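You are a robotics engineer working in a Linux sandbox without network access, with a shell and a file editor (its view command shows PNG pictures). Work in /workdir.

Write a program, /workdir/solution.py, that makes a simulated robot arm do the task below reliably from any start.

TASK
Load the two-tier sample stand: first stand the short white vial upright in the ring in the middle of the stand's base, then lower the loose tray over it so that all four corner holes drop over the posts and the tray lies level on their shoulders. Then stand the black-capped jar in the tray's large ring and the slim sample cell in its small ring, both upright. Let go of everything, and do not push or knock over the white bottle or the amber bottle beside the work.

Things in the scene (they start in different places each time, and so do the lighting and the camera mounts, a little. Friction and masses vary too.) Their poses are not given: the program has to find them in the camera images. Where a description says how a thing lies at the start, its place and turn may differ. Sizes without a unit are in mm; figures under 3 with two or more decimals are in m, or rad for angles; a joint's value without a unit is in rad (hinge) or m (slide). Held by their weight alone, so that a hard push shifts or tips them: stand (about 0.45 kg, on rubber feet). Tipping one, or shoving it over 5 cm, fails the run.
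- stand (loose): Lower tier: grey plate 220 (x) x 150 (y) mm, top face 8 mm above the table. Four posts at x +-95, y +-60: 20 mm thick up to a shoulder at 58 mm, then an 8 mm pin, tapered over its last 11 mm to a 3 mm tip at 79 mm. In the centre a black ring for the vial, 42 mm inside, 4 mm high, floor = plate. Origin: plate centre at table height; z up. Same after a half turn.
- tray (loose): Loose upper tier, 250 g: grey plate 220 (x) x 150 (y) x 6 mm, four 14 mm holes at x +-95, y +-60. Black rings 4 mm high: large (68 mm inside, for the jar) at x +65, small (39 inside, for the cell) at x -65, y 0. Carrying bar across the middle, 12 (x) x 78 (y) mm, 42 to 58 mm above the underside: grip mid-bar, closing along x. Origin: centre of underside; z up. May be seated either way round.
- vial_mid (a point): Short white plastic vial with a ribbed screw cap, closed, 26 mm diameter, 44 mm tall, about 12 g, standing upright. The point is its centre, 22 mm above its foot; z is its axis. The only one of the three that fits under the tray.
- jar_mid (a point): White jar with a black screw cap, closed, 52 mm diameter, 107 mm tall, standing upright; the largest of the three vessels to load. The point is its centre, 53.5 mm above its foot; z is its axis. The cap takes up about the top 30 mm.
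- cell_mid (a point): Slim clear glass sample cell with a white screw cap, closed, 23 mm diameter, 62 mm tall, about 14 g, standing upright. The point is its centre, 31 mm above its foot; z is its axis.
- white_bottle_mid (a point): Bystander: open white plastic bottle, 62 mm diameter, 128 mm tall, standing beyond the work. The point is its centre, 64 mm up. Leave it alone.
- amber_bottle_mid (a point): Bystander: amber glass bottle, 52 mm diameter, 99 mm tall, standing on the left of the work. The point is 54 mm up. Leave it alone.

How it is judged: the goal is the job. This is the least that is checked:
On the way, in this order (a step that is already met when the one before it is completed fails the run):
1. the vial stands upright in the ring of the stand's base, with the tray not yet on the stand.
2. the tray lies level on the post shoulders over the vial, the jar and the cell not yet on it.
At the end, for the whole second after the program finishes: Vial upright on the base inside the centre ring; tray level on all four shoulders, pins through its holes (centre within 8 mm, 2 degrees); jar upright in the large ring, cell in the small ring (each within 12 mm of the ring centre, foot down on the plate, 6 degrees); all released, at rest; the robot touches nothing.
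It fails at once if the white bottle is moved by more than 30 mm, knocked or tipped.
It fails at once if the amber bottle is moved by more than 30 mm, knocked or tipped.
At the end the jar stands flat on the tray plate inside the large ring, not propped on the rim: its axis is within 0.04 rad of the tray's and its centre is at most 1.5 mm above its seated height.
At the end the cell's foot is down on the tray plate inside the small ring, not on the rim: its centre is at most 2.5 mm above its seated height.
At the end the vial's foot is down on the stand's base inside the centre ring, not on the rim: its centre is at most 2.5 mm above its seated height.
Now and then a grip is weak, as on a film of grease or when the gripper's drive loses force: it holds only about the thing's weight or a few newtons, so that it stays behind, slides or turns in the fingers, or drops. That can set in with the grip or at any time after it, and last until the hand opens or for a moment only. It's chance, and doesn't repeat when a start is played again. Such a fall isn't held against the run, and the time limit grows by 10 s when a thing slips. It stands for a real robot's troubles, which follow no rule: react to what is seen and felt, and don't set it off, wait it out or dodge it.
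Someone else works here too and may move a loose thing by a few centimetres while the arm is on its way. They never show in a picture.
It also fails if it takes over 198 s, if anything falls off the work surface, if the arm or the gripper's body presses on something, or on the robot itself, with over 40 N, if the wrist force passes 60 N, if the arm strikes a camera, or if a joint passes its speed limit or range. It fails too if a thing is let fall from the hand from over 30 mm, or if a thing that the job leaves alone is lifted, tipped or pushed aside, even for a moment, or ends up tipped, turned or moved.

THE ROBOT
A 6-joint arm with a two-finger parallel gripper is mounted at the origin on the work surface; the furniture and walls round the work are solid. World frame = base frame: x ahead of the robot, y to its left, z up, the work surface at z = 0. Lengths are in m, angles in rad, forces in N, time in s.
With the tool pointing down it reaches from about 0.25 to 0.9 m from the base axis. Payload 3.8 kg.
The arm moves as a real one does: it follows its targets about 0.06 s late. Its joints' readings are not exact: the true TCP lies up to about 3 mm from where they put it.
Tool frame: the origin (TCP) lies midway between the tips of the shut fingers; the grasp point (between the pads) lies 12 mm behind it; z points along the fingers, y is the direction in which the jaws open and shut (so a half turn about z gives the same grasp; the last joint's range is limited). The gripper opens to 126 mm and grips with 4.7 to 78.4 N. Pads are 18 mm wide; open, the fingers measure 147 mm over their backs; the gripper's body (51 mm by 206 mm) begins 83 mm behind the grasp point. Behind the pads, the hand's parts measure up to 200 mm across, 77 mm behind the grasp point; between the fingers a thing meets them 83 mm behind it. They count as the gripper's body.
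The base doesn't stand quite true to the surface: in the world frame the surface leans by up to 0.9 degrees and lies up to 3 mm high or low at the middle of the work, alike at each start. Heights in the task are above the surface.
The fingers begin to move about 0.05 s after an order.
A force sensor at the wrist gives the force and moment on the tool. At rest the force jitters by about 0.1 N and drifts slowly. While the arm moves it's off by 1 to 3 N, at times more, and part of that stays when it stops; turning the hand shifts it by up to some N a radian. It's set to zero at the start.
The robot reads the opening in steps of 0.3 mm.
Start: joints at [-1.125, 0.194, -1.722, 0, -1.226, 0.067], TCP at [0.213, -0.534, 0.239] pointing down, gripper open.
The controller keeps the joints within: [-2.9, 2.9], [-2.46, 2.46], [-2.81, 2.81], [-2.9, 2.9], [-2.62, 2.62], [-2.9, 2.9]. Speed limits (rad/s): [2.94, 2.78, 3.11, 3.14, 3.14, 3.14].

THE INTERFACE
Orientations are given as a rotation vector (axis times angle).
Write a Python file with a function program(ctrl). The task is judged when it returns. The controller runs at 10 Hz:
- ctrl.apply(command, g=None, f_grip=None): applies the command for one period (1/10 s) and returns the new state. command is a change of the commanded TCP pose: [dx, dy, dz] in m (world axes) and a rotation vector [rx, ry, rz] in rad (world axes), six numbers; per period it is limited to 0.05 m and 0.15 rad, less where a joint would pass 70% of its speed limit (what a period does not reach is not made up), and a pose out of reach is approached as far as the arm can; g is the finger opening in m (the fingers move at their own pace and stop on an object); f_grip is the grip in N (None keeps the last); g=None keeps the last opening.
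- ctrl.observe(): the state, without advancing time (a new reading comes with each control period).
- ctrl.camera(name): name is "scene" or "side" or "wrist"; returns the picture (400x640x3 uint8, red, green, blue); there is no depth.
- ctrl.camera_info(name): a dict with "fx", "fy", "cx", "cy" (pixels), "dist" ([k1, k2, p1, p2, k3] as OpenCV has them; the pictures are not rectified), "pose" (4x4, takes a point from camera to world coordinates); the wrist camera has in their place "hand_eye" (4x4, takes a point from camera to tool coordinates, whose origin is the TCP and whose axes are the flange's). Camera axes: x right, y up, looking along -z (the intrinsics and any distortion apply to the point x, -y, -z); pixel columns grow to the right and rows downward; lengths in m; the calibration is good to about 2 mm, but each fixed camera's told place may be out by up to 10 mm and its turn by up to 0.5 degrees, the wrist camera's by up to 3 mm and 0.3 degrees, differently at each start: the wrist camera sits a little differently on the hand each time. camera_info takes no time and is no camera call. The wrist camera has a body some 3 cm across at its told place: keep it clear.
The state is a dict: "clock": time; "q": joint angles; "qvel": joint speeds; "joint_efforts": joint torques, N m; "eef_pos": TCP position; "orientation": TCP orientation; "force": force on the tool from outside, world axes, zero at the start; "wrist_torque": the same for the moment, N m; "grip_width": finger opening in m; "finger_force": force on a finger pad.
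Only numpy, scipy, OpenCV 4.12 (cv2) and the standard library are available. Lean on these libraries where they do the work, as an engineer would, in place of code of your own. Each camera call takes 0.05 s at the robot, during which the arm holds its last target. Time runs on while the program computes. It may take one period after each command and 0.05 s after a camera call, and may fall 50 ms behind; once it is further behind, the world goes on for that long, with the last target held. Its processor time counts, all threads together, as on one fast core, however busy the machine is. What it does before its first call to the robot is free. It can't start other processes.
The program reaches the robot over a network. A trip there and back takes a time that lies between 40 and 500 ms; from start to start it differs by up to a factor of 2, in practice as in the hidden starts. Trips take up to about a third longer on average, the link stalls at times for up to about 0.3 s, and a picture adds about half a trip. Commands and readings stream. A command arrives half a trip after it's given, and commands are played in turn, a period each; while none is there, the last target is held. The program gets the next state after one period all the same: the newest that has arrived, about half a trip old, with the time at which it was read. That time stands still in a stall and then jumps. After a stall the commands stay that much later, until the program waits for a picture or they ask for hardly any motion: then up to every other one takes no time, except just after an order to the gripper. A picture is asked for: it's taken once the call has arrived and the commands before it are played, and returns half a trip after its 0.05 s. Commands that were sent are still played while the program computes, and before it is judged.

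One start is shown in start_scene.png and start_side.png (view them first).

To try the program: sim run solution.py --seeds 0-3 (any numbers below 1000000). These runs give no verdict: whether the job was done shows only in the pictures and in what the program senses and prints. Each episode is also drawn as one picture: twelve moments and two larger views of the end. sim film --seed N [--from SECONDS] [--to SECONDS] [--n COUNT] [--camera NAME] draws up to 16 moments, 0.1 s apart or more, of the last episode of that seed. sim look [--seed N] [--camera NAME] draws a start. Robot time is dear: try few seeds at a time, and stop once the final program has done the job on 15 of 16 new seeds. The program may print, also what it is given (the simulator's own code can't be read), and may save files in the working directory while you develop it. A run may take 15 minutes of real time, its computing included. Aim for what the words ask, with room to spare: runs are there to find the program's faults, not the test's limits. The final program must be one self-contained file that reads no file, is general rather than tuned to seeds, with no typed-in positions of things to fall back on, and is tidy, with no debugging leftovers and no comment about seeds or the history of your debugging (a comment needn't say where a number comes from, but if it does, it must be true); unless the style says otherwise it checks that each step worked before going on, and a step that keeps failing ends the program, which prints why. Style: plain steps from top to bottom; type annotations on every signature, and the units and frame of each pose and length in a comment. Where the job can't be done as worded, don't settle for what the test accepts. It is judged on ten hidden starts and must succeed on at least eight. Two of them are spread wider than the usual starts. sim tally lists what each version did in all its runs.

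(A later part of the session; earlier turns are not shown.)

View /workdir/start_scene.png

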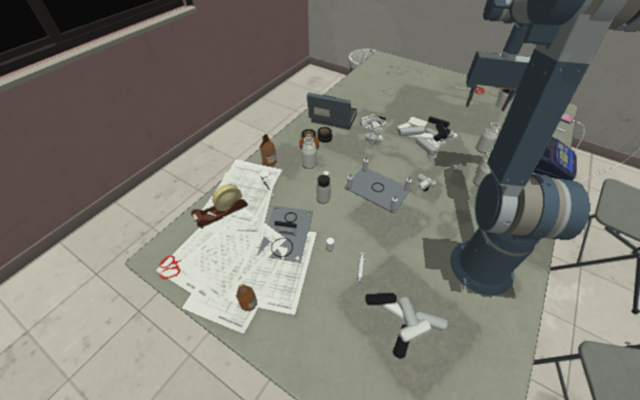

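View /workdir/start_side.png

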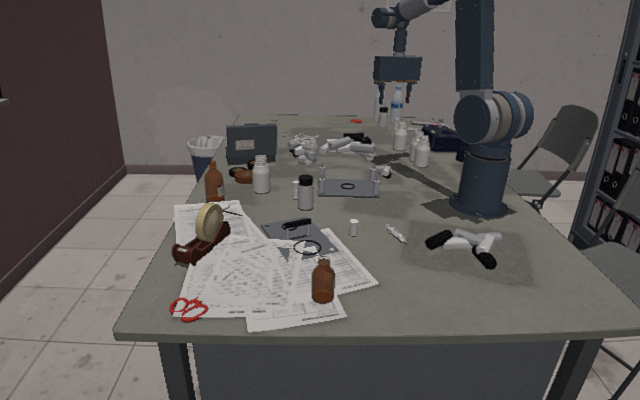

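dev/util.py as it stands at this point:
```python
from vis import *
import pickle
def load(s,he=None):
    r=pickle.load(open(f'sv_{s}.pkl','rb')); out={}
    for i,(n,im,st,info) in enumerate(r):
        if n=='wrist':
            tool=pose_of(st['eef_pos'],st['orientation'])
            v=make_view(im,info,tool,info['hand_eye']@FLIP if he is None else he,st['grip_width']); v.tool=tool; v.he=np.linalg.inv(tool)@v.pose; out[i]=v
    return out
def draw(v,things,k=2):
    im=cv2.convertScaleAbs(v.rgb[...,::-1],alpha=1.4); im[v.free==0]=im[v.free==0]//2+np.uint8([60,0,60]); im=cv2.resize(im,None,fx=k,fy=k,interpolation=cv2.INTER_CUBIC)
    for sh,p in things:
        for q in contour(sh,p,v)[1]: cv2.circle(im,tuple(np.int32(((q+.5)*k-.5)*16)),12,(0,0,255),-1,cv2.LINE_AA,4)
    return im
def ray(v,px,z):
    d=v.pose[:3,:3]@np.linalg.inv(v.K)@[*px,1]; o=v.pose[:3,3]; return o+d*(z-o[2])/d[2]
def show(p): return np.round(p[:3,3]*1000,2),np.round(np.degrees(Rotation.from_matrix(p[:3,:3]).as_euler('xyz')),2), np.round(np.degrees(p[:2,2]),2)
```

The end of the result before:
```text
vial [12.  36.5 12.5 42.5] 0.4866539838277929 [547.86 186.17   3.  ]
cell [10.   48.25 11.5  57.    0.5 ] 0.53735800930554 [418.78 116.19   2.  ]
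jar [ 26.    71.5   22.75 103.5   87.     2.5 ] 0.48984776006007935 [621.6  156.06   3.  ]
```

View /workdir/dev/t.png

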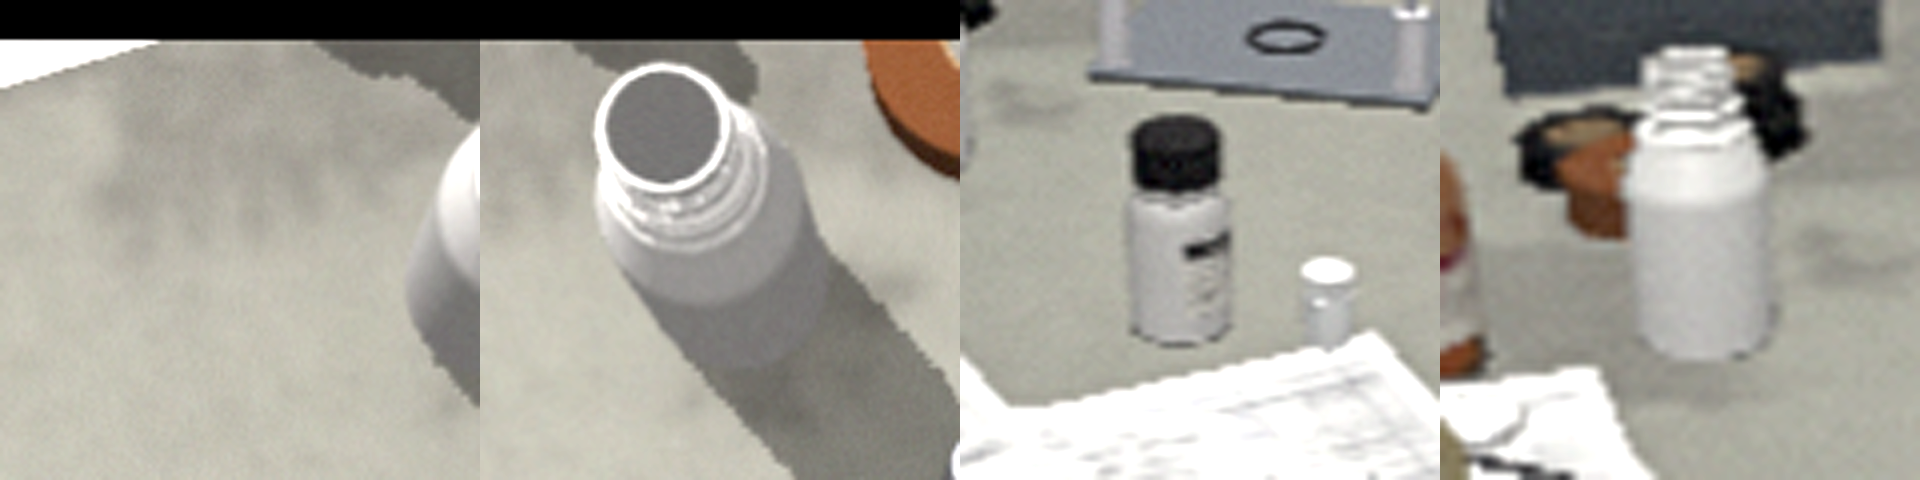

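```bash
cd /workdir/dev; cat > part1.py <<'E'
"""Load the two-tier sample stand: vial, tray, jar, cell.

Things are found by matching their outlines in pictures from the wrist camera.

Units: m, rad, N, s; "px" marks pixels. A pose is a 4x4 matrix. Poses and points are in the
world frame unless a comment names another. A thing's own frame has its origin at the centre of
its underside and z up. The tool frame has its origin at the TCP, z along the fingers, y along
the jaws' travel and the camera on its +x side.
"""
from __future__ import annotations

from dataclasses import dataclass, replace
from itertools import product
from typing import Any, Callable, Sequence

import cv2
import numpy as np
from scipy.ndimage import uniform_filter1d
from scipy.optimize import least_squares
from scipy.spatial.transform import Rotation

Array = np.ndarray
Vector = Sequence[float] | Array
UP = np.array([0.0, 0.0, 1.0])


# ---------------------------------------------------------------- poses

def pose_of(position: Vector = (0, 0, 0), rotvec: Vector = (0, 0, 0)) -> Array:
    """Pose from a position (m) and a rotation vector (rad), both in the parent frame."""
    pose = np.eye(4)
    pose[:3, :3] = Rotation.from_rotvec(rotvec).as_matrix()
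    pose[:3, 3] = position
    return pose


def transform(pose: Array, points: Vector) -> Array:
    """Points (m) taken from the pose's own frame to its parent frame."""
    return np.asarray(points) @ pose[:3, :3].T + pose[:3, 3]


def nudged(pose: Array, shift: Vector = (0, 0, 0), turn: Vector = (0, 0, 0)) -> Array:
    """The pose shifted (m) and turned about its own origin (rad), along the parent's axes."""
    result = pose_of(rotvec=turn) @ pose
    result[:3, 3] = pose[:3, 3] + shift
    return result


def relative(frame: Array, pose: Array) -> Array:
    """The pose expressed in the given frame."""
    return np.linalg.inv(frame) @ pose


def wrapped(angle: float) -> float:
    """The same angle (rad) within -pi..pi."""
    return (angle + np.pi) % (2 * np.pi) - np.pi


def heading(vector: Array) -> float:
    """Direction (rad) of a vector's horizontal part."""
    return float(np.arctan2(vector[1], vector[0]))


def lean(pose: Array) -> float:
    """Angle (rad) between the pose's z axis and its parent's."""
    return float(np.arccos(np.clip(pose[2, 2], -1, 1)))


# ---------------------------------------------------------------- shapes

@dataclass(frozen=True)
class Shape:
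    """What can be seen of a thing. Lengths in m, in the thing's own frame."""
    name: str
    cylinders: tuple = ()  # (x, y, radius, bottom z, top z)
    rings: tuple = ()      # black rings on y = 0: (x, inner radius, floor z)
    holes: tuple = ()      # (x, y, radius, z)
    polygons: tuple = ()   # closed lists of corners (x, y, z)

    @property
    def height(self) -> float:
        return max(cylinder[4] for cylinder in self.cylinders)

    @property
    def radius(self) -> float:
        return max(cylinder[2] for cylinder in self.cylinders)


RING_WALL, RING_HEIGHT = 0.003, 0.004                   # m
POSTS = tuple(product((-0.095, 0.095), (-0.06, 0.06)))  # m, stand or tray frame
PLATE = ((-0.11, -0.075), (0.11, -0.075), (0.11, 0.075), (-0.11, 0.075))  # m, likewise
SHOULDER, PIN_TIP = 0.058, 0.079                        # m, z in the stand frame
BAR_TOP = 0.058                                         # m, z in the tray frame

STAND = Shape("stand", rings=((0, 0.021, 0.008),),
              cylinders=tuple((x, y, 0.01, 0.008, SHOULDER) for x, y in POSTS),
              polygons=(tuple((x, y, 0.008) for x, y in PLATE),))
TRAY = Shape("tray", rings=((0.065, 0.034, 0.006), (-0.065, 0.0195, 0.006)),
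             holes=tuple((x, y, 0.007, 0.006) for x, y in POSTS),
             polygons=(tuple((x, y, 0.006) for x, y in PLATE),))
VIAL = Shape("vial", cylinders=((0, 0, 0.0123, 0.001, 0.044),))
CELL = Shape("cell", cylinders=((0, 0, 0.010, 0.002, 0.050), (0, 0, 0.0115, 0.050, 0.060)))
JAR = Shape("jar", cylinders=((0, 0, 0.026, 0.003, 0.074), (0, 0, 0.0228, 0.085, 0.106)))
WHITE = Shape("white bottle", cylinders=((0, 0, 0.031, 0.003, 0.085), (0, 0, 0.018, 0.11, 0.128)))
AMBER = Shape("amber bottle", cylinders=((0, 0, 0.026, 0.003, 0.068), (0, 0, 0.015, 0.085, 0.099)))


def hidden(points: Array, eye: Array, cylinders: tuple) -> Array:
    """Which points lie behind one of the cylinders as seen from the eye (m, all in one frame)."""
    result = np.zeros(len(points), bool)
    ray = eye - points + 1e-9
    for x, y, radius, bottom, top in cylinders:
        caps = (np.array([[bottom + 2e-4], [top - 2e-4]]) - points[:, 2]) / ray[:, 2]
        enter, leave = np.maximum(caps.min(0), 0), caps.max(0)
        offset, flat = points[:, :2] - (x, y), ray[:, :2]
        nearest = np.clip(-(offset * flat).sum(1) / (flat ** 2).sum(1), enter, leave)
        distance = np.linalg.norm(offset + nearest[:, None] * flat, axis=1)
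        result |= (leave > enter) & (distance < radius - 2e-4)
    return result


def circle(x: float, y: float, z: float, radius: float, step: float) -> Array:
    """Rows of (point, tangent, shade) on a level circle, about step apart (m, thing's frame)."""
    angle = np.linspace(0, 2 * np.pi, max(12, int(2 * np.pi * radius / step)), endpoint=False)
    cos, sin, zero = np.cos(angle), np.sin(angle), 0 * angle
    return np.c_[x + radius * cos, y + radius * sin, z + zero, -sin, cos, zero, zero]


def line(start: Vector, end: Vector, step: float) -> Array:
    """Rows of (point, tangent, shade) on a straight edge (m, thing's frame)."""
    span = np.subtract(end, start)
    length = np.linalg.norm(span)
    count = max(2, int(length / step))
    points = start + np.outer((np.arange(count) + 0.5) / count, span)
    return np.c_[points, np.tile(span / length, (count, 1)), np.zeros(count)]


def outline(shape: Shape, eye: Array, step: float) -> Array:
    """Rows of (point, tangent, shade) on the edges seen from the eye (m, thing's frame).

    Shade is +1 where the picture gets brighter outwards, -1 where darker, 0 where unknown.
    """
    parts = [circle(x, y, z, radius, step) for x, y, radius, z in shape.holes]
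    for corners in shape.polygons:
        parts += [line(a, b, 1.5 * step) for a, b in zip(corners, corners[1:] + corners[:1])]
    for x, inner, floor in shape.rings:
        for radius, shade in ((inner, -1), (inner + RING_WALL, 1)):
            rows = circle(x, 0, floor, radius, step)
            near_side = (rows[:, :2] - (x, 0)) @ (eye[:2] - (x, 0)) > radius ** 2
            rows[:, 2] += RING_HEIGHT * (near_side == (shade < 0))
            rows[:, 6] = shade
            parts.append(rows)
    for x, y, radius, bottom, top in shape.cylinders:
        parts += [circle(x, y, z, radius, step) for z in (bottom, top)]
        towards = eye[:2] - (x, y)
        distance = np.linalg.norm(towards)
        if distance > 1.5 * radius:
            spacing = 1.3 * step * np.hypot(distance, eye[2] - (bottom + top) / 2) / distance
            for angle in heading(towards) + np.array([-1, 1]) * np.arccos(radius / distance):
                u, v = x + radius * np.cos(angle), y + radius * np.sin(angle)
                parts.append(line((u, v, bottom), (u, v, top), spacing))
    rows = np.vstack(parts)
    return rows[~hidden(rows[:, :3], eye, shape.cylinders)]


# ---------------------------------------------------------------- vision

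DIRECTIONS = 8    # edge directions that the coarse search tells apart
HALF_EDGE = 0.03  # slope of log brightness (1/px) that counts as half an edge


def sample(image: Array, pixels: Array) -> Array:
    """The image read at the pixels (px, last axis: column, row); zero outside it."""
    grid = pixels.astype(np.float32).reshape(len(pixels), -1, 2)
    values = cv2.remap(image, grid, None, cv2.INTER_LINEAR)
    return values.reshape(pixels.shape[:-1] + image.shape[2:])


def edge_maps(image: Array) -> Array:
    """For each direction, how well (0..1) an edge with that normal fits near each pixel."""
    dx, dy = (cv2.Sobel(image, cv2.CV_32F, *order, scale=1 / 8) for order in ((1, 0), (0, 1)))
    mean = np.full((1, image.shape[2]), 1 / image.shape[2], np.float32)
    xx, yy, xy = (cv2.transform(a * b, mean) for a, b in ((dx, dx), (dy, dy), (dx, dy)))
    power = xx + yy + HALF_EDGE ** 2
    cos, sin = (xx - yy) / power, 2 * xy / power
    doubled = np.arange(DIRECTIONS, dtype=np.float32) * np.float32(2 * np.pi / DIRECTIONS)
    return np.stack([cv2.dilate(np.maximum(cos * np.cos(a) + sin * np.sin(a), 0) ** 2,
                                np.ones((3, 3), np.uint8)) for a in doubled])


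@dataclass(frozen=True)
class View:
    """One undistorted picture from the wrist camera."""
    image: Array   # log brightness per colour
    edges: Array   # edge_maps of the image
    free: Array    # 1 where nothing known is in the way, else 0
    matrix: Array  # camera matrix, px
    camera: Array  # pose of the camera (OpenCV axes: x right, y down, z ahead)
    tool: Array    # pose of the tool when the picture was taken

    def project(self, points: Array) -> Array:
        """Pixels (px) of points (m)."""
        rays = (points - self.camera[:3, 3]) @ self.camera[:3, :3] @ self.matrix.T
        return rays[..., :2] / np.maximum(rays[..., 2:], 1e-3)

    def shows(self, pixels: Array) -> Array:
        """Which pixels (px) are inside the picture and not covered."""
        return sample(self.free, pixels) > 0.99

    def without(self, solids: Sequence[Array]) -> View:
        """The view with convex solids, each given by its corners (m), blanked out."""
        free = self.free.copy()
        for corners in solids:
            pixels = np.clip(self.project(corners), -5000, 5000).astype(np.int32)
            cv2.fillConvexPoly(free, cv2.convexHull(pixels), 0)
        return replace(self, free=free)


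def box(pose: Array, xs: Vector, ys: Vector, zs: Vector) -> Array:
    """Corners (m) of the box that spans xs, ys and zs (m) in the pose's frame."""
    return transform(pose, list(product(xs, ys, zs)))


def solids_of(shape: Shape, pose: Array, margin: float = 0.002) -> list[Array]:
    """Corners (m) of a convex hull round each cylinder of a thing, grown by the margin (m)."""
    return [transform(pose, np.vstack([circle(x, y, z, radius + margin, 0.01)[:, :3]
                                       for z in (bottom - margin, top + margin)]))
            for x, y, radius, bottom, top in shape.cylinders]


def contour(shape: Shape, pose: Array, view: View,
            step: float = 0.003) -> tuple[Array, Array, Array, Array]:
    """Outline points (m, thing's frame) with their pixels (px), image normals and shades."""
    rows = outline(shape, relative(pose, view.camera)[:3, 3], step)
    points = rows[:, :3]
    pixels = view.project(transform(pose, points))
    along = view.project(transform(pose, points + 1e-3 * rows[:, 3:6])) - pixels
    along /= np.linalg.norm(along, axis=1, keepdims=True) + 1e-9
    return points, pixels, np.c_[-along[:, 1], along[:, 0]], rows[:, 6]


def search(shape: Shape, starts: Sequence[Array], views: Sequence[View], reach: float,
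           count: int, pitch: float = 0.002) -> list[Array]:
    """The best few poses on a level grid of the given pitch and reach (m) round each start."""
    ticks = np.arange(-round(reach / pitch), round(reach / pitch) + 1) * pitch
    shifts = np.array(list(product(ticks, ticks, [0.0])))
    size = np.array(views[0].free.shape[::-1])
    scores = np.zeros((len(starts), len(shifts)), np.float32)
    for view in views:
        votes = ((view.edges - 0.25) * view.free).reshape(-1, size[0])
        to_rays = view.camera[:3, :3] @ view.matrix.T
        moves = (shifts @ to_rays).astype(np.float32).T
        for start, score in zip(starts, scores):
            around = view.project(box(start, (-0.1, 0.1), (-0.1, 0.1), (0, 0.1)))
            if np.any(around.max(0) < 0) or np.any(around.min(0) > size):
                continue
            points, _, normals, _ = contour(shape, start, view, 0.008 if shape.polygons else 0.004)
            bins = np.round(np.arctan2(normals[:, 1], normals[:, 0]) / np.pi * DIRECTIONS)
            first_row = (bins % DIRECTIONS * size[1]).astype(np.float32)[:, None]
            rays = ((transform(start, points) - view.camera[:3, 3]) @ to_rays).astype(np.float32)
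            u, v, depth = (rays[:, [k]] + moves[k] for k in range(3))
            rows = np.clip(v / depth, 0, float(size[1] - 1)) + first_row
            score += cv2.remap(votes, u / depth, rows, cv2.INTER_NEAREST).sum(0)
    found = []
    for _ in range(count):
        i, j = np.unravel_index(scores.argmax(), scores.shape)
        found.append(nudged(starts[i], shifts[j]))
        for start, score in zip(starts, scores):
            if np.abs(start[:3, :3] - starts[i][:3, :3]).max() < 0.2:
                gap = start[:3, 3] + shifts - found[-1][:3, 3]
                score[np.abs(gap).max(1) < 0.008] = -np.inf
    return found


def nearest_edges(view: View, pixels: Array, normals: Array, shades: Array,
                  reach: float) -> tuple[Array, Array]:
    """Offset (px) along each normal to the likeliest edge within reach (px), and its weight."""
    offsets = np.arange(-reach - 1, reach + 1.1, 0.5)
    probes = pixels[:, None] + offsets[:, None] * normals[:, None]
    along = normals[:, None, ::-1] * (1, -1)
    left, middle, right = (sample(view.image, probes + k * along) for k in (-1, 0, 1))
    profile = (left + middle + right) / 3
    across, lengthwise = profile[:, 2:] - profile[:, :-2], (right - left)[:, 1:-1] / 2
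    strength = np.sqrt((across ** 2).mean(2)) - 0.7 * np.sqrt((lengthwise ** 2).mean(2))
    strength = np.maximum(strength, 0) * (shades[:, None] * across.sum(2) >= 0)
    before, at, after = strength[:, :-2], strength[:, 1:-1], strength[:, 2:]
    offsets = offsets[2:-2]
    is_peak = (at >= before) & (at > after) & (at > HALF_EDGE / 4) & view.shows(probes[:, 2:-2])
    weights = is_peak * at / (at + HALF_EDGE)
    index = (weights * np.exp(-(offsets / reach) ** 2)).argmax(1)
    best = np.arange(len(index)), index
    curvature = np.minimum(before[best] - 2 * at[best] + after[best], -1e-9)
    refinement = np.clip(0.25 * (before[best] - after[best]) / curvature, -0.25, 0.25)
    return offsets[index] + refinement, weights[best]


def fit(shape: Shape, start: Array, views: Sequence[View], spread: Vector) -> tuple[Array, float]:
    """The pose that lays the outline on the pictures' edges, and the share (0..1) that matches.

    spread says how far the start may be out: x, y, z (m) and turns about them (rad).
    """
    def pose_at(x: Array) -> Array:
        return nudged(start, *np.split(x * spread, 2))

    def misses(x: Array) -> Array:
        pose = pose_at(x)
        return np.concatenate([(view.project(transform(pose, points)) * normals).sum(1) - target
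                               for view, points, normals, target, _ in matches])

    def cost(x: Array) -> Array:
        scale = reach / 4
        return np.r_[np.sqrt(weights) * scale * np.arctan(misses(x) / scale), x]

    x = np.zeros(6)
    for reach in (6, 4, 2, 2):  # px
        matches = []
        for view in views:
            points, pixels, normals, shades = contour(shape, pose_at(x), view)
            seen = view.shows(pixels)
            if seen.sum() >= 10:
                offset, weight = nearest_edges(view, pixels[seen], normals[seen], shades[seen], reach)
                target = (pixels * normals).sum(1)[seen] + offset
                matches.append((view, points[seen], normals[seen], target, weight))
        if not matches:
            return start, 0.0
        weights = np.concatenate([match[4] for match in matches])
        x = least_squares(cost, x, method="lm", xtol=1e-3, ftol=1e-3, max_nfev=40).x
    # The 15 extra points keep a glimpse of a small part from passing as a good match.
    return pose_at(x), float(weights @ np.exp(-(misses(x) / 1.2) ** 2) / (len(weights) + 15))


def locate(shape: Shape, starts: Sequence[Array], views: Sequence[View], reach: float,
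           spread: Vector, count: int = 3) -> tuple[Array, float]:
    """The best fit within reach (m) of any start, and its match (0..1); see fit for spread."""
    fits = [fit(shape, pose, views, spread) for pose in search(shape, starts, views, reach, count)]
    return max(fits, key=lambda result: result[1])


def make_view(picture: Array, info: dict, tool: Array, hand_eye: Array, opening: float) -> View:
    """A view with the hand blanked out. hand_eye: camera in the tool frame; opening in m."""
    matrix = np.array([[info["fx"], 0, info["cx"]], [0, info["fy"], info["cy"]], [0, 0, 1]])
    straight = cv2.undistort(picture, matrix, np.asarray(info["dist"]))
    image = np.log(cv2.GaussianBlur(straight.astype(np.float32), (0, 0), 0.8) + 25)
    free = np.zeros(image.shape[:2], np.float32)
    free[5:-5, 5:-5] = 1
    hand = [box(tool, (-0.02, 0.0205), (-0.11, 0.11), (-0.11, -0.095))]
    for side in (-1, 1):  # m, tool frame: each finger and its thicker root
        hand.append(box(tool, (-0.0105, 0.0105), side * (opening / 2 + np.array([-0.001, 0.011])),
                        (-0.052, 0.001)))
        hand.append(box(tool, (-0.012, 0.012), side * (opening / 2 + np.array([0.001, 0.026])),
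                        (-0.09, -0.045)))
    return View(image, edge_maps(image), free, matrix, tool @ hand_eye, tool).without(hand)


def calibrated_hand_eye(picture: Array, info: dict, opening: float) -> tuple[Array, float]:
    """Camera pose in the tool frame, corrected by where the red pads appear, and their match."""
    told = np.asarray(info["hand_eye"]) @ np.diag([1.0, -1.0, -1.0, 1.0])
    view = make_view(picture, info, np.eye(4), told, opening)
    redness = view.image[..., :1] - view.image[..., 1:2]
    redness = np.repeat(np.minimum(np.maximum(redness, 0.05), 0.3), 3, axis=2)
    view = replace(view, image=redness, edges=edge_maps(redness), free=np.ones_like(view.free))
    # Silhouette of a pad, m, tool frame: x, depth behind the gripping face, z.
    corners = ((0.009, 0, -0.001), (-0.009, 0, -0.001), (-0.009, 0, -0.049),
               (-0.009, 0.0025, -0.049), (0.009, 0.0025, -0.049), (0.009, 0.0025, -0.001))
    pads = Shape("pads", polygons=tuple(
        tuple((x, side * (opening / 2 + 0.0005 + y), z) for x, y, z in corners) for side in (-1, 1)))
    error, match = locate(pads, [pose_of((0, 0, z)) for z in (-0.002, 0, 0.002)], [view], 0.006,
                          [0.003] * 3 + [0.003] * 3)
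    return relative(error, told), match
E
cat > util.py <<'E'
import pickle,sys,time
sys.path.insert(0,'/workdir')
from part1 import *
def load(s):
    r=pickle.load(open(f'sv_{s}.pkl','rb')); out={}
    he,q=calibrated_hand_eye(r[0][1],r[0][3],r[0][2]['grip_width'])
    told=r[0][3]['hand_eye']@np.diag([1.,-1,-1,1])
    print('seed',s,'he',np.round((he-told)[:3,3]*1000,2),np.round(np.degrees(Rotation.from_matrix(he[:3,:3]@told[:3,:3].T).as_rotvec()),2),round(q,2))
    for i,(n,im,st,info) in enumerate(r):
        if n=='wrist': out[i]=make_view(im,info,pose_of(st['eef_pos'],st['orientation']),he,st['grip_width'])
    return out
def draw(v,things,k=2):
    im=cv2.convertScaleAbs((np.exp(v.image)-25)[...,::-1],alpha=1.4); im[v.free==0]=im[v.free==0]//4*3+np.uint8([40,0,40]); im=cv2.resize(im,None,fx=k,fy=k,interpolation=cv2.INTER_CUBIC)
    for sh,p in things:
        col={'vial':(0,0,255),'cell':(255,0,0),'jar':(0,255,0)}.get(sh.name,(0,200,255))
        for q in contour(sh,p,v)[1]:
            if abs(q).max()<2000: cv2.circle(im,tuple(np.int32(((q+.5)*k-.5)*16)),12,col,-1,cv2.LINE_AA,4)
    return im
def show(p): return f"{np.round(p[:3,3]*1000,1)} yaw {np.degrees(heading(p[:,0])):.2f} tilt {np.round(np.degrees(p[:2,2]),2)}"
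E
cat > t4.py <<'E'
from util import *
V=load(0)
T=pose_of([.4755,.436,.006],[0,0,np.radians(-29.4)]); S=pose_of([.557,-.2085,-.001],[0,0,np.radians(163.2)])
for sh,p0,idx in ((TRAY,T,(5,6,7,8,9,10,11,12)),(STAND,S,(3,4,18,19,20,21,22,23))):
    for i in idx:
        p,q=fit(sh,p0,[V[i]],[.02,.02,.01,.03,.03,.1]); print(sh.name,i,show(p),round(q,2))
ims=[]
for s in (0,1,4,5,6,7,10,11):
    V=load(s); vs=[V[i] for i in (3,4,5,6)]
    tiles=[pose_of((x,y,0.002)) for x in np.arange(.3,.9,.1) for y in np.arange(-.4,.61,.1)]
    found=[]
    for sh in (TRAY,STAND):
        t=time.process_time()
        x,r,z=sh.rings[0]
        c=search(Shape('ring',rings=((0,r,z),)),tiles,vs,.05,3)
        starts=[p@pose_of(rotvec=(0,0,a))@pose_of((-x,0,0)) for p in c for a in np.arange(0,2*np.pi if x else np.pi,.06)]
        t1=time.process_time()
        F=[fit(sh,p,vs,[.005,.005,.005,.02,.02,.05]) for p in search(sh,starts,vs,.002,3)]
        p,q=max(F,key=lambda f:f[1]); found.append((sh,p)); print(sh.name,show(p),np.round([f[1] for f in F],2),round(t1-t,2),round(time.process_time()-t1,2))
    a,b=found[0][1],found[1][1]
    z=lambda y: a[2,3]+(y-a[1,3])*(b[2,3]-a[2,3])/(b[1,3]-a[1,3])
    tiles=[nudged(p,(0,0,z(p[1,3])-.002)) for p in tiles]
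    ws=[v.without(solids_of(STAND,b)) for v in vs]
    for sh in (JAR,VIAL,CELL,WHITE,AMBER):
        t=time.process_time()
        F=[fit(sh,p,ws,[.005,.005,.0015,1e-3,1e-3,1e-3]) for p in search(sh,tiles,ws,.05,6)]
        p,q=max(F,key=lambda f:f[1]); found.append((sh,p)); print(sh.name,show(p),np.round([f[1] for f in F],2),round(time.process_time()-t,2))
        ws=[v.without(solids_of(sh,p)) for v in ws]
    ims.append(np.hstack([draw(vs[i],found,1) for i in (3,2,0)]))
cv2.imwrite('t.png',np.vstack(ims[:4]));cv2.imwrite('t2.png',np.vstack(ims[4:]))
E
python3 t4.py
```

View /workdir/dev/t.png

View /workdir/dev/t2.png

```text
seed 0 he [ 3.11 -0.69  0.59] [-0.02 -0.    0.02] 0.4
tray 5 [478.4 436.7   7.3] yaw -29.50 tilt [-0.28 -0.98] 0.76
tray 6 [477.8 437.9   6.9] yaw -29.31 tilt [ 0.2  -0.58] 0.71
tray 7 [477.4 438.    6.3] yaw -29.40 tilt [-0.32 -1.06] 0.73
tray 8 [475.5 437.6   5.4] yaw -29.44 tilt [ 0.06 -0.79] 0.71
tray 9 [474.2 435.5   5.2] yaw -29.39 tilt [-0.21 -0.72] 0.71
tray 10 [476.1 437.9   5.8] yaw -29.45 tilt [-0.13 -0.67] 0.72
tray 11 [476.8 436.    5. ] yaw -29.44 tilt [-0.37 -0.86] 0.72
tray 12 [478.8 435.3   7.2] yaw -29.51 tilt [-0.2  -0.58] 0.74
stand 3 [ 5.590e+02 -2.074e+02 -1.000e-01] yaw 163.16 tilt [-0.19 -0.89] 0.62
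stand 4 [ 558.  -208.3   -0.6] yaw 163.04 tilt [-0.29 -0.85] 0.57
stand 18 [ 559.1 -208.    -1.7] yaw 163.19 tilt [-0.57 -0.7 ] 0.61
stand 19 [ 557.3 -207.3   -2.2] yaw 163.15 tilt [-0.07 -0.69] 0.58
stand 20 [ 559.1 -207.9   -2.1] yaw 163.19 tilt [-0.52 -0.77] 0.59
stand 21 [ 558.7 -209.8   -2.2] yaw 163.18 tilt [-0.47 -0.15] 0.61
stand 22 [ 556.5 -209.4   -2. ] yaw 163.17 tilt [ 0.17 -0.16] 0.59
stand 23 [ 558.  -209.7   -2.9] yaw 163.20 tilt [-0.25 -0.08] 0.56
seed 0 he [ 3.11 -0.69  0.59] [-0.02 -0.    0.02] 0.4
tray [477.8 438.    4.4] yaw -29.23 tilt [ 0.51 -2.6 ] [0.73 0.73 0.33] 0.86 0.82
stand [ 558.6 -207.6   -2.7] yaw 163.20 tilt [-0.01 -0.6 ] [0.54 0.3  0.3 ] 0.7 0.81
jar [623.2 157.3   1.4] yaw -0.00 tilt [-0.01 -0.01] [0.46 0.25 0.3  0.46 0.37 0.24] 1.32
vial [5.498e+02 1.870e+02 3.000e-01] yaw 0.00 tilt [-0.  0.] [0.47 0.32 0.27 0.36 0.25 0.23] 0.61
cell [421.  117.5   0.5] yaw -0.00 tilt [ 0. -0.] [0.48 0.21 0.28 0.31 0.24 0.19] 0.79
white bottle [ 782.3 -283.9   -3.6] yaw 0.00 tilt [-0.  0.] [0.29 0.33 0.3  0.31 0.25 0.29] 1.35
amber bottle [602.4 543.2   5.7] yaw 0.00 tilt [ 0. -0.] [0.42 0.26 0.44 0.25 0.22 0.23] 1.35
seed 1 he [2.6  2.23 0.29] [-0.01 -0.01 -0.03] 0.4
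tray [ 617.5 -135.6   -1.5] yaw -83.31 tilt [-0.18 -0.59] [0.55 0.29 0.29] 1.08 1.07
stand [548.4 387.9   2.8] yaw 15.15 tilt [-0.16 -0.87] [0.61 0.33 0.33] 0.87 1.07
jar [499.4 136.7   1.1] yaw 0.00 tilt [-0.01 -0.  ] [0.48 0.25 0.29 0.25 0.37 0.23] 1.64
vial [439.2  84.6  -0.6] yaw -0.00 tilt [ 0. -0.] [0.56 0.27 0.34 0.23 0.29 0.17] 0.72
cell [624.9 141.9   0.8] yaw 0.00 tilt [-0. -0.] [0.45 0.26 0.24 0.3  0.2  0.26] 1.0
white bottle [808.1 -61.1  -1.2] yaw -0.00 tilt [-0.  0.] [0.3  0.25 0.33 0.33 0.28 0.44] 1.52
amber bottle [618.1 553.7   4.7] yaw 0.00 tilt [ 0. -0.] [0.43 0.27 0.29 0.43 0.35 0.22] 1.35
seed 4 he [ 1.    0.15 -2.37] [-0.01 -0.    0.03] 0.35
tray [581.5 365.4   2.7] yaw -119.94 tilt [-0.53 -1.67] [0.68 0.38 0.37] 1.2 1.26
stand [529.4 -97.8  -1.5] yaw 165.52 tilt [-0.52 -0.75] [0.61 0.29 0.29] 0.87 1.1
jar [627.8 169.6   1.3] yaw -0.00 tilt [-0.   -0.02] [0.54 0.54 0.37 0.29 0.25 0.28] 1.67
vial [ 6.138e+02  1.018e+02 -5.000e-01] yaw 0.00 tilt [-0. -0.] [0.58 0.34 0.33 0.26 0.26 0.29] 0.73
cell [436.   69.8  -0.6] yaw 0.00 tilt [-0. -0.] [0.44 0.23 0.29 0.28 0.2  0.24] 0.85
white bottle [814.1 -86.6  -2. ] yaw 0.00 tilt [-0.  0.] [0.32 0.55 0.15 0.22 0.34 0.31] 1.51
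amber bottle [577.9 554.8   4.5] yaw -0.00 tilt [-0. -0.] [0.45 0.45 0.28 0.33 0.29 0.28] 1.66
seed 5 he [-0.63 -0.47 -1.28] [ 0.02 -0.   -0.06] 0.37
tray [431.3 -33.5  -3.2] yaw -155.22 tilt [-0.69 -0.06] [0.57 0.57 0.43] 1.25 1.17
stand [499.1 302.4   0.5] yaw 172.41 tilt [ 0.12 -0.05] [0.59 0.35 0.34] 0.89 1.37
jar [ 4.308e+02  1.377e+02 -4.000e-01] yaw 0.00 tilt [ 0.   -0.01] [0.49 0.4  0.32 0.26 0.3  0.33] 1.75
vial [621.1  44.6  -2.6] yaw 0.00 tilt [-0. -0.] [0.55 0.3  0.37 0.28 0.27 0.3 ] 0.68
cell [5.145e+02 1.603e+02 5.000e-01] yaw -0.00 tilt [-0.  0.] [0.46 0.45 0.26 0.29 0.23 0.25] 0.98
white bottle [ 783.1 -288.5   -6.5] yaw 0.00 tilt [0. 0.] [0.27 0.38 0.27 0.34 0.33 0.32] 1.79
amber bottle [609.3 567.9   3. ] yaw 0.00 tilt [-0. -0.] [0.45 0.32 0.45 0.22 0.21 0.2 ] 1.34
seed 6 he [ 1.52 -0.69  2.2 ] [-0.01 -0.    0.02] 0.39
tray [499.3 381.5   1.6] yaw -20.46 tilt [ 0.32 -2.42] [0.6  0.37 0.36] 1.23 1.03
stand [ 610.2 -262.8   -1.3] yaw 175.32 tilt [0.23 0.03] [0.52 0.52 0.3 ] 0.82 0.92
jar [525.7 -52.5  -1.5] yaw 0.00 tilt [ 0.01 -0.01] [0.48 0.47 0.28 0.34 0.32 0.29] 1.64
vial [ 6.716e+02  6.510e+01 -3.000e-01] yaw 0.00 tilt [-0.  0.] [0.54 0.27 0.34 0.31 0.3  0.25] 0.71
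cell [559.2 145.5   0.6] yaw 0.00 tilt [-0.  0.] [0.45 0.31 0.29 0.19 0.29 0.25] 0.91
white bottle [ 7.827e+02 -2.831e+02 -7.000e-01] yaw 0.00 tilt [ 0. -0.] [0.36 0.22 0.37 0.21 0.36 0.32] 1.78
amber bottle [591.8 538.1   2.6] yaw 0.00 tilt [ 0. -0.] [0.43 0.28 0.42 0.39 0.19 0.24] 1.41
seed 7 he [ 1.52 -0.69  2.2 ] [-0.01 -0.    0.02] 0.39
tray [499.3 381.5   1.6] yaw -20.46 tilt [ 0.32 -2.42] [0.6  0.37 0.36] 1.01 0.82
stand [ 610.2 -262.8   -1.3] yaw 175.32 tilt [0.23 0.03] [0.52 0.52 0.3 ] 0.76 0.87
jar [525.7 -52.5  -1.5] yaw 0.00 tilt [ 0.01 -0.01] [0.48 0.47 0.28 0.34 0.32 0.29] 1.32
vial [ 6.716e+02  6.510e+01 -3.000e-01] yaw 0.00 tilt [-0.  0.] [0.54 0.27 0.34 0.31 0.3  0.25] 0.59
cell [559.2 145.5   0.6] yaw 0.00 tilt [-0.  0.] [0.45 0.31 0.29 0.19 0.29 0.25] 0.9
white bottle [ 7.827e+02 -2.831e+02 -7.000e-01] yaw 0.00 tilt [ 0. -0.] [0.36 0.22 0.37 0.21 0.36 0.32] 1.72
amber bottle [591.8 538.1   2.6] yaw 0.00 tilt [ 0. -0.] [0.43 0.28 0.42 0.39 0.19 0.24] 1.5
seed 10 he [ 1.8   1.66 -2.16] [-0.03 -0.01  0.05] 0.37
tray [592.3 405.2   4.1] yaw 128.23 tilt [ 0.01 -1.46] [0.68 0.68 0.38] 1.2 1.1
stand [ 518.6 -256.2   -1.9] yaw 167.62 tilt [ 0.01 -0.37] [0.48 0.26 0.26] 0.87 1.04
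jar [675.7  73.7   1.4] yaw -0.00 tilt [-0.01 -0.  ] [0.45 0.34 0.45 0.3  0.32 0.24] 1.8
vial [481.6  39.5  -0.9] yaw 0.00 tilt [-0. -0.] [0.48 0.32 0.31 0.39 0.28 0.26] 0.71
cell [490.4 184.5   1.7] yaw 0.00 tilt [-0. -0.] [0.43 0.32 0.29 0.26 0.19 0.27] 1.05
white bottle [765.5 -45.8  -1.3] yaw -0.00 tilt [-0.01 -0.01] [0.37 0.3  0.35 0.32 0.33 0.24] 1.7
amber bottle [537.5 585.4   5.5] yaw -0.00 tilt [-0. -0.] [0.41 0.26 0.34 0.26 0.28 0.29] 1.55
seed 11 he [ 3.77 -0.59 -1.12] [ 0.01 -0.01 -0.02] 0.38
tray [585.2 320.6  -0.6] yaw -151.64 tilt [-0.81 -1.02] [0.56 0.55 0.33] 1.15 1.4
stand [ 556.5 -231.8    1.6] yaw 163.53 tilt [0.1  1.27] [0.48 0.24 0.22] 0.87 1.01
jar [ 5.178e+02 -5.850e+01 -1.000e-01] yaw 0.00 tilt [ 0.   -0.01] [0.42 0.25 0.36 0.28 0.24 0.25] 1.64
vial [ 6.141e+02  1.917e+02 -6.000e-01] yaw 0.00 tilt [-0.  0.] [0.46 0.39 0.26 0.24 0.22 0.28] 0.76
cell [443.7 167.5   0.5] yaw 0.00 tilt [-0. -0.] [0.37 0.27 0.29 0.26 0.3  0.2 ] 1.05
white bottle [ 781.7 -285.7    2. ] yaw -0.00 tilt [ 0. -0.] [0.33 0.36 0.22 0.32 0.34 0.28] 1.73
amber bottle [580.9 554.9  -1.4] yaw 0.00 tilt [ 0.   -0.01] [0.43 0.26 0.22 0.2  0.2  0.24] 1.09
```

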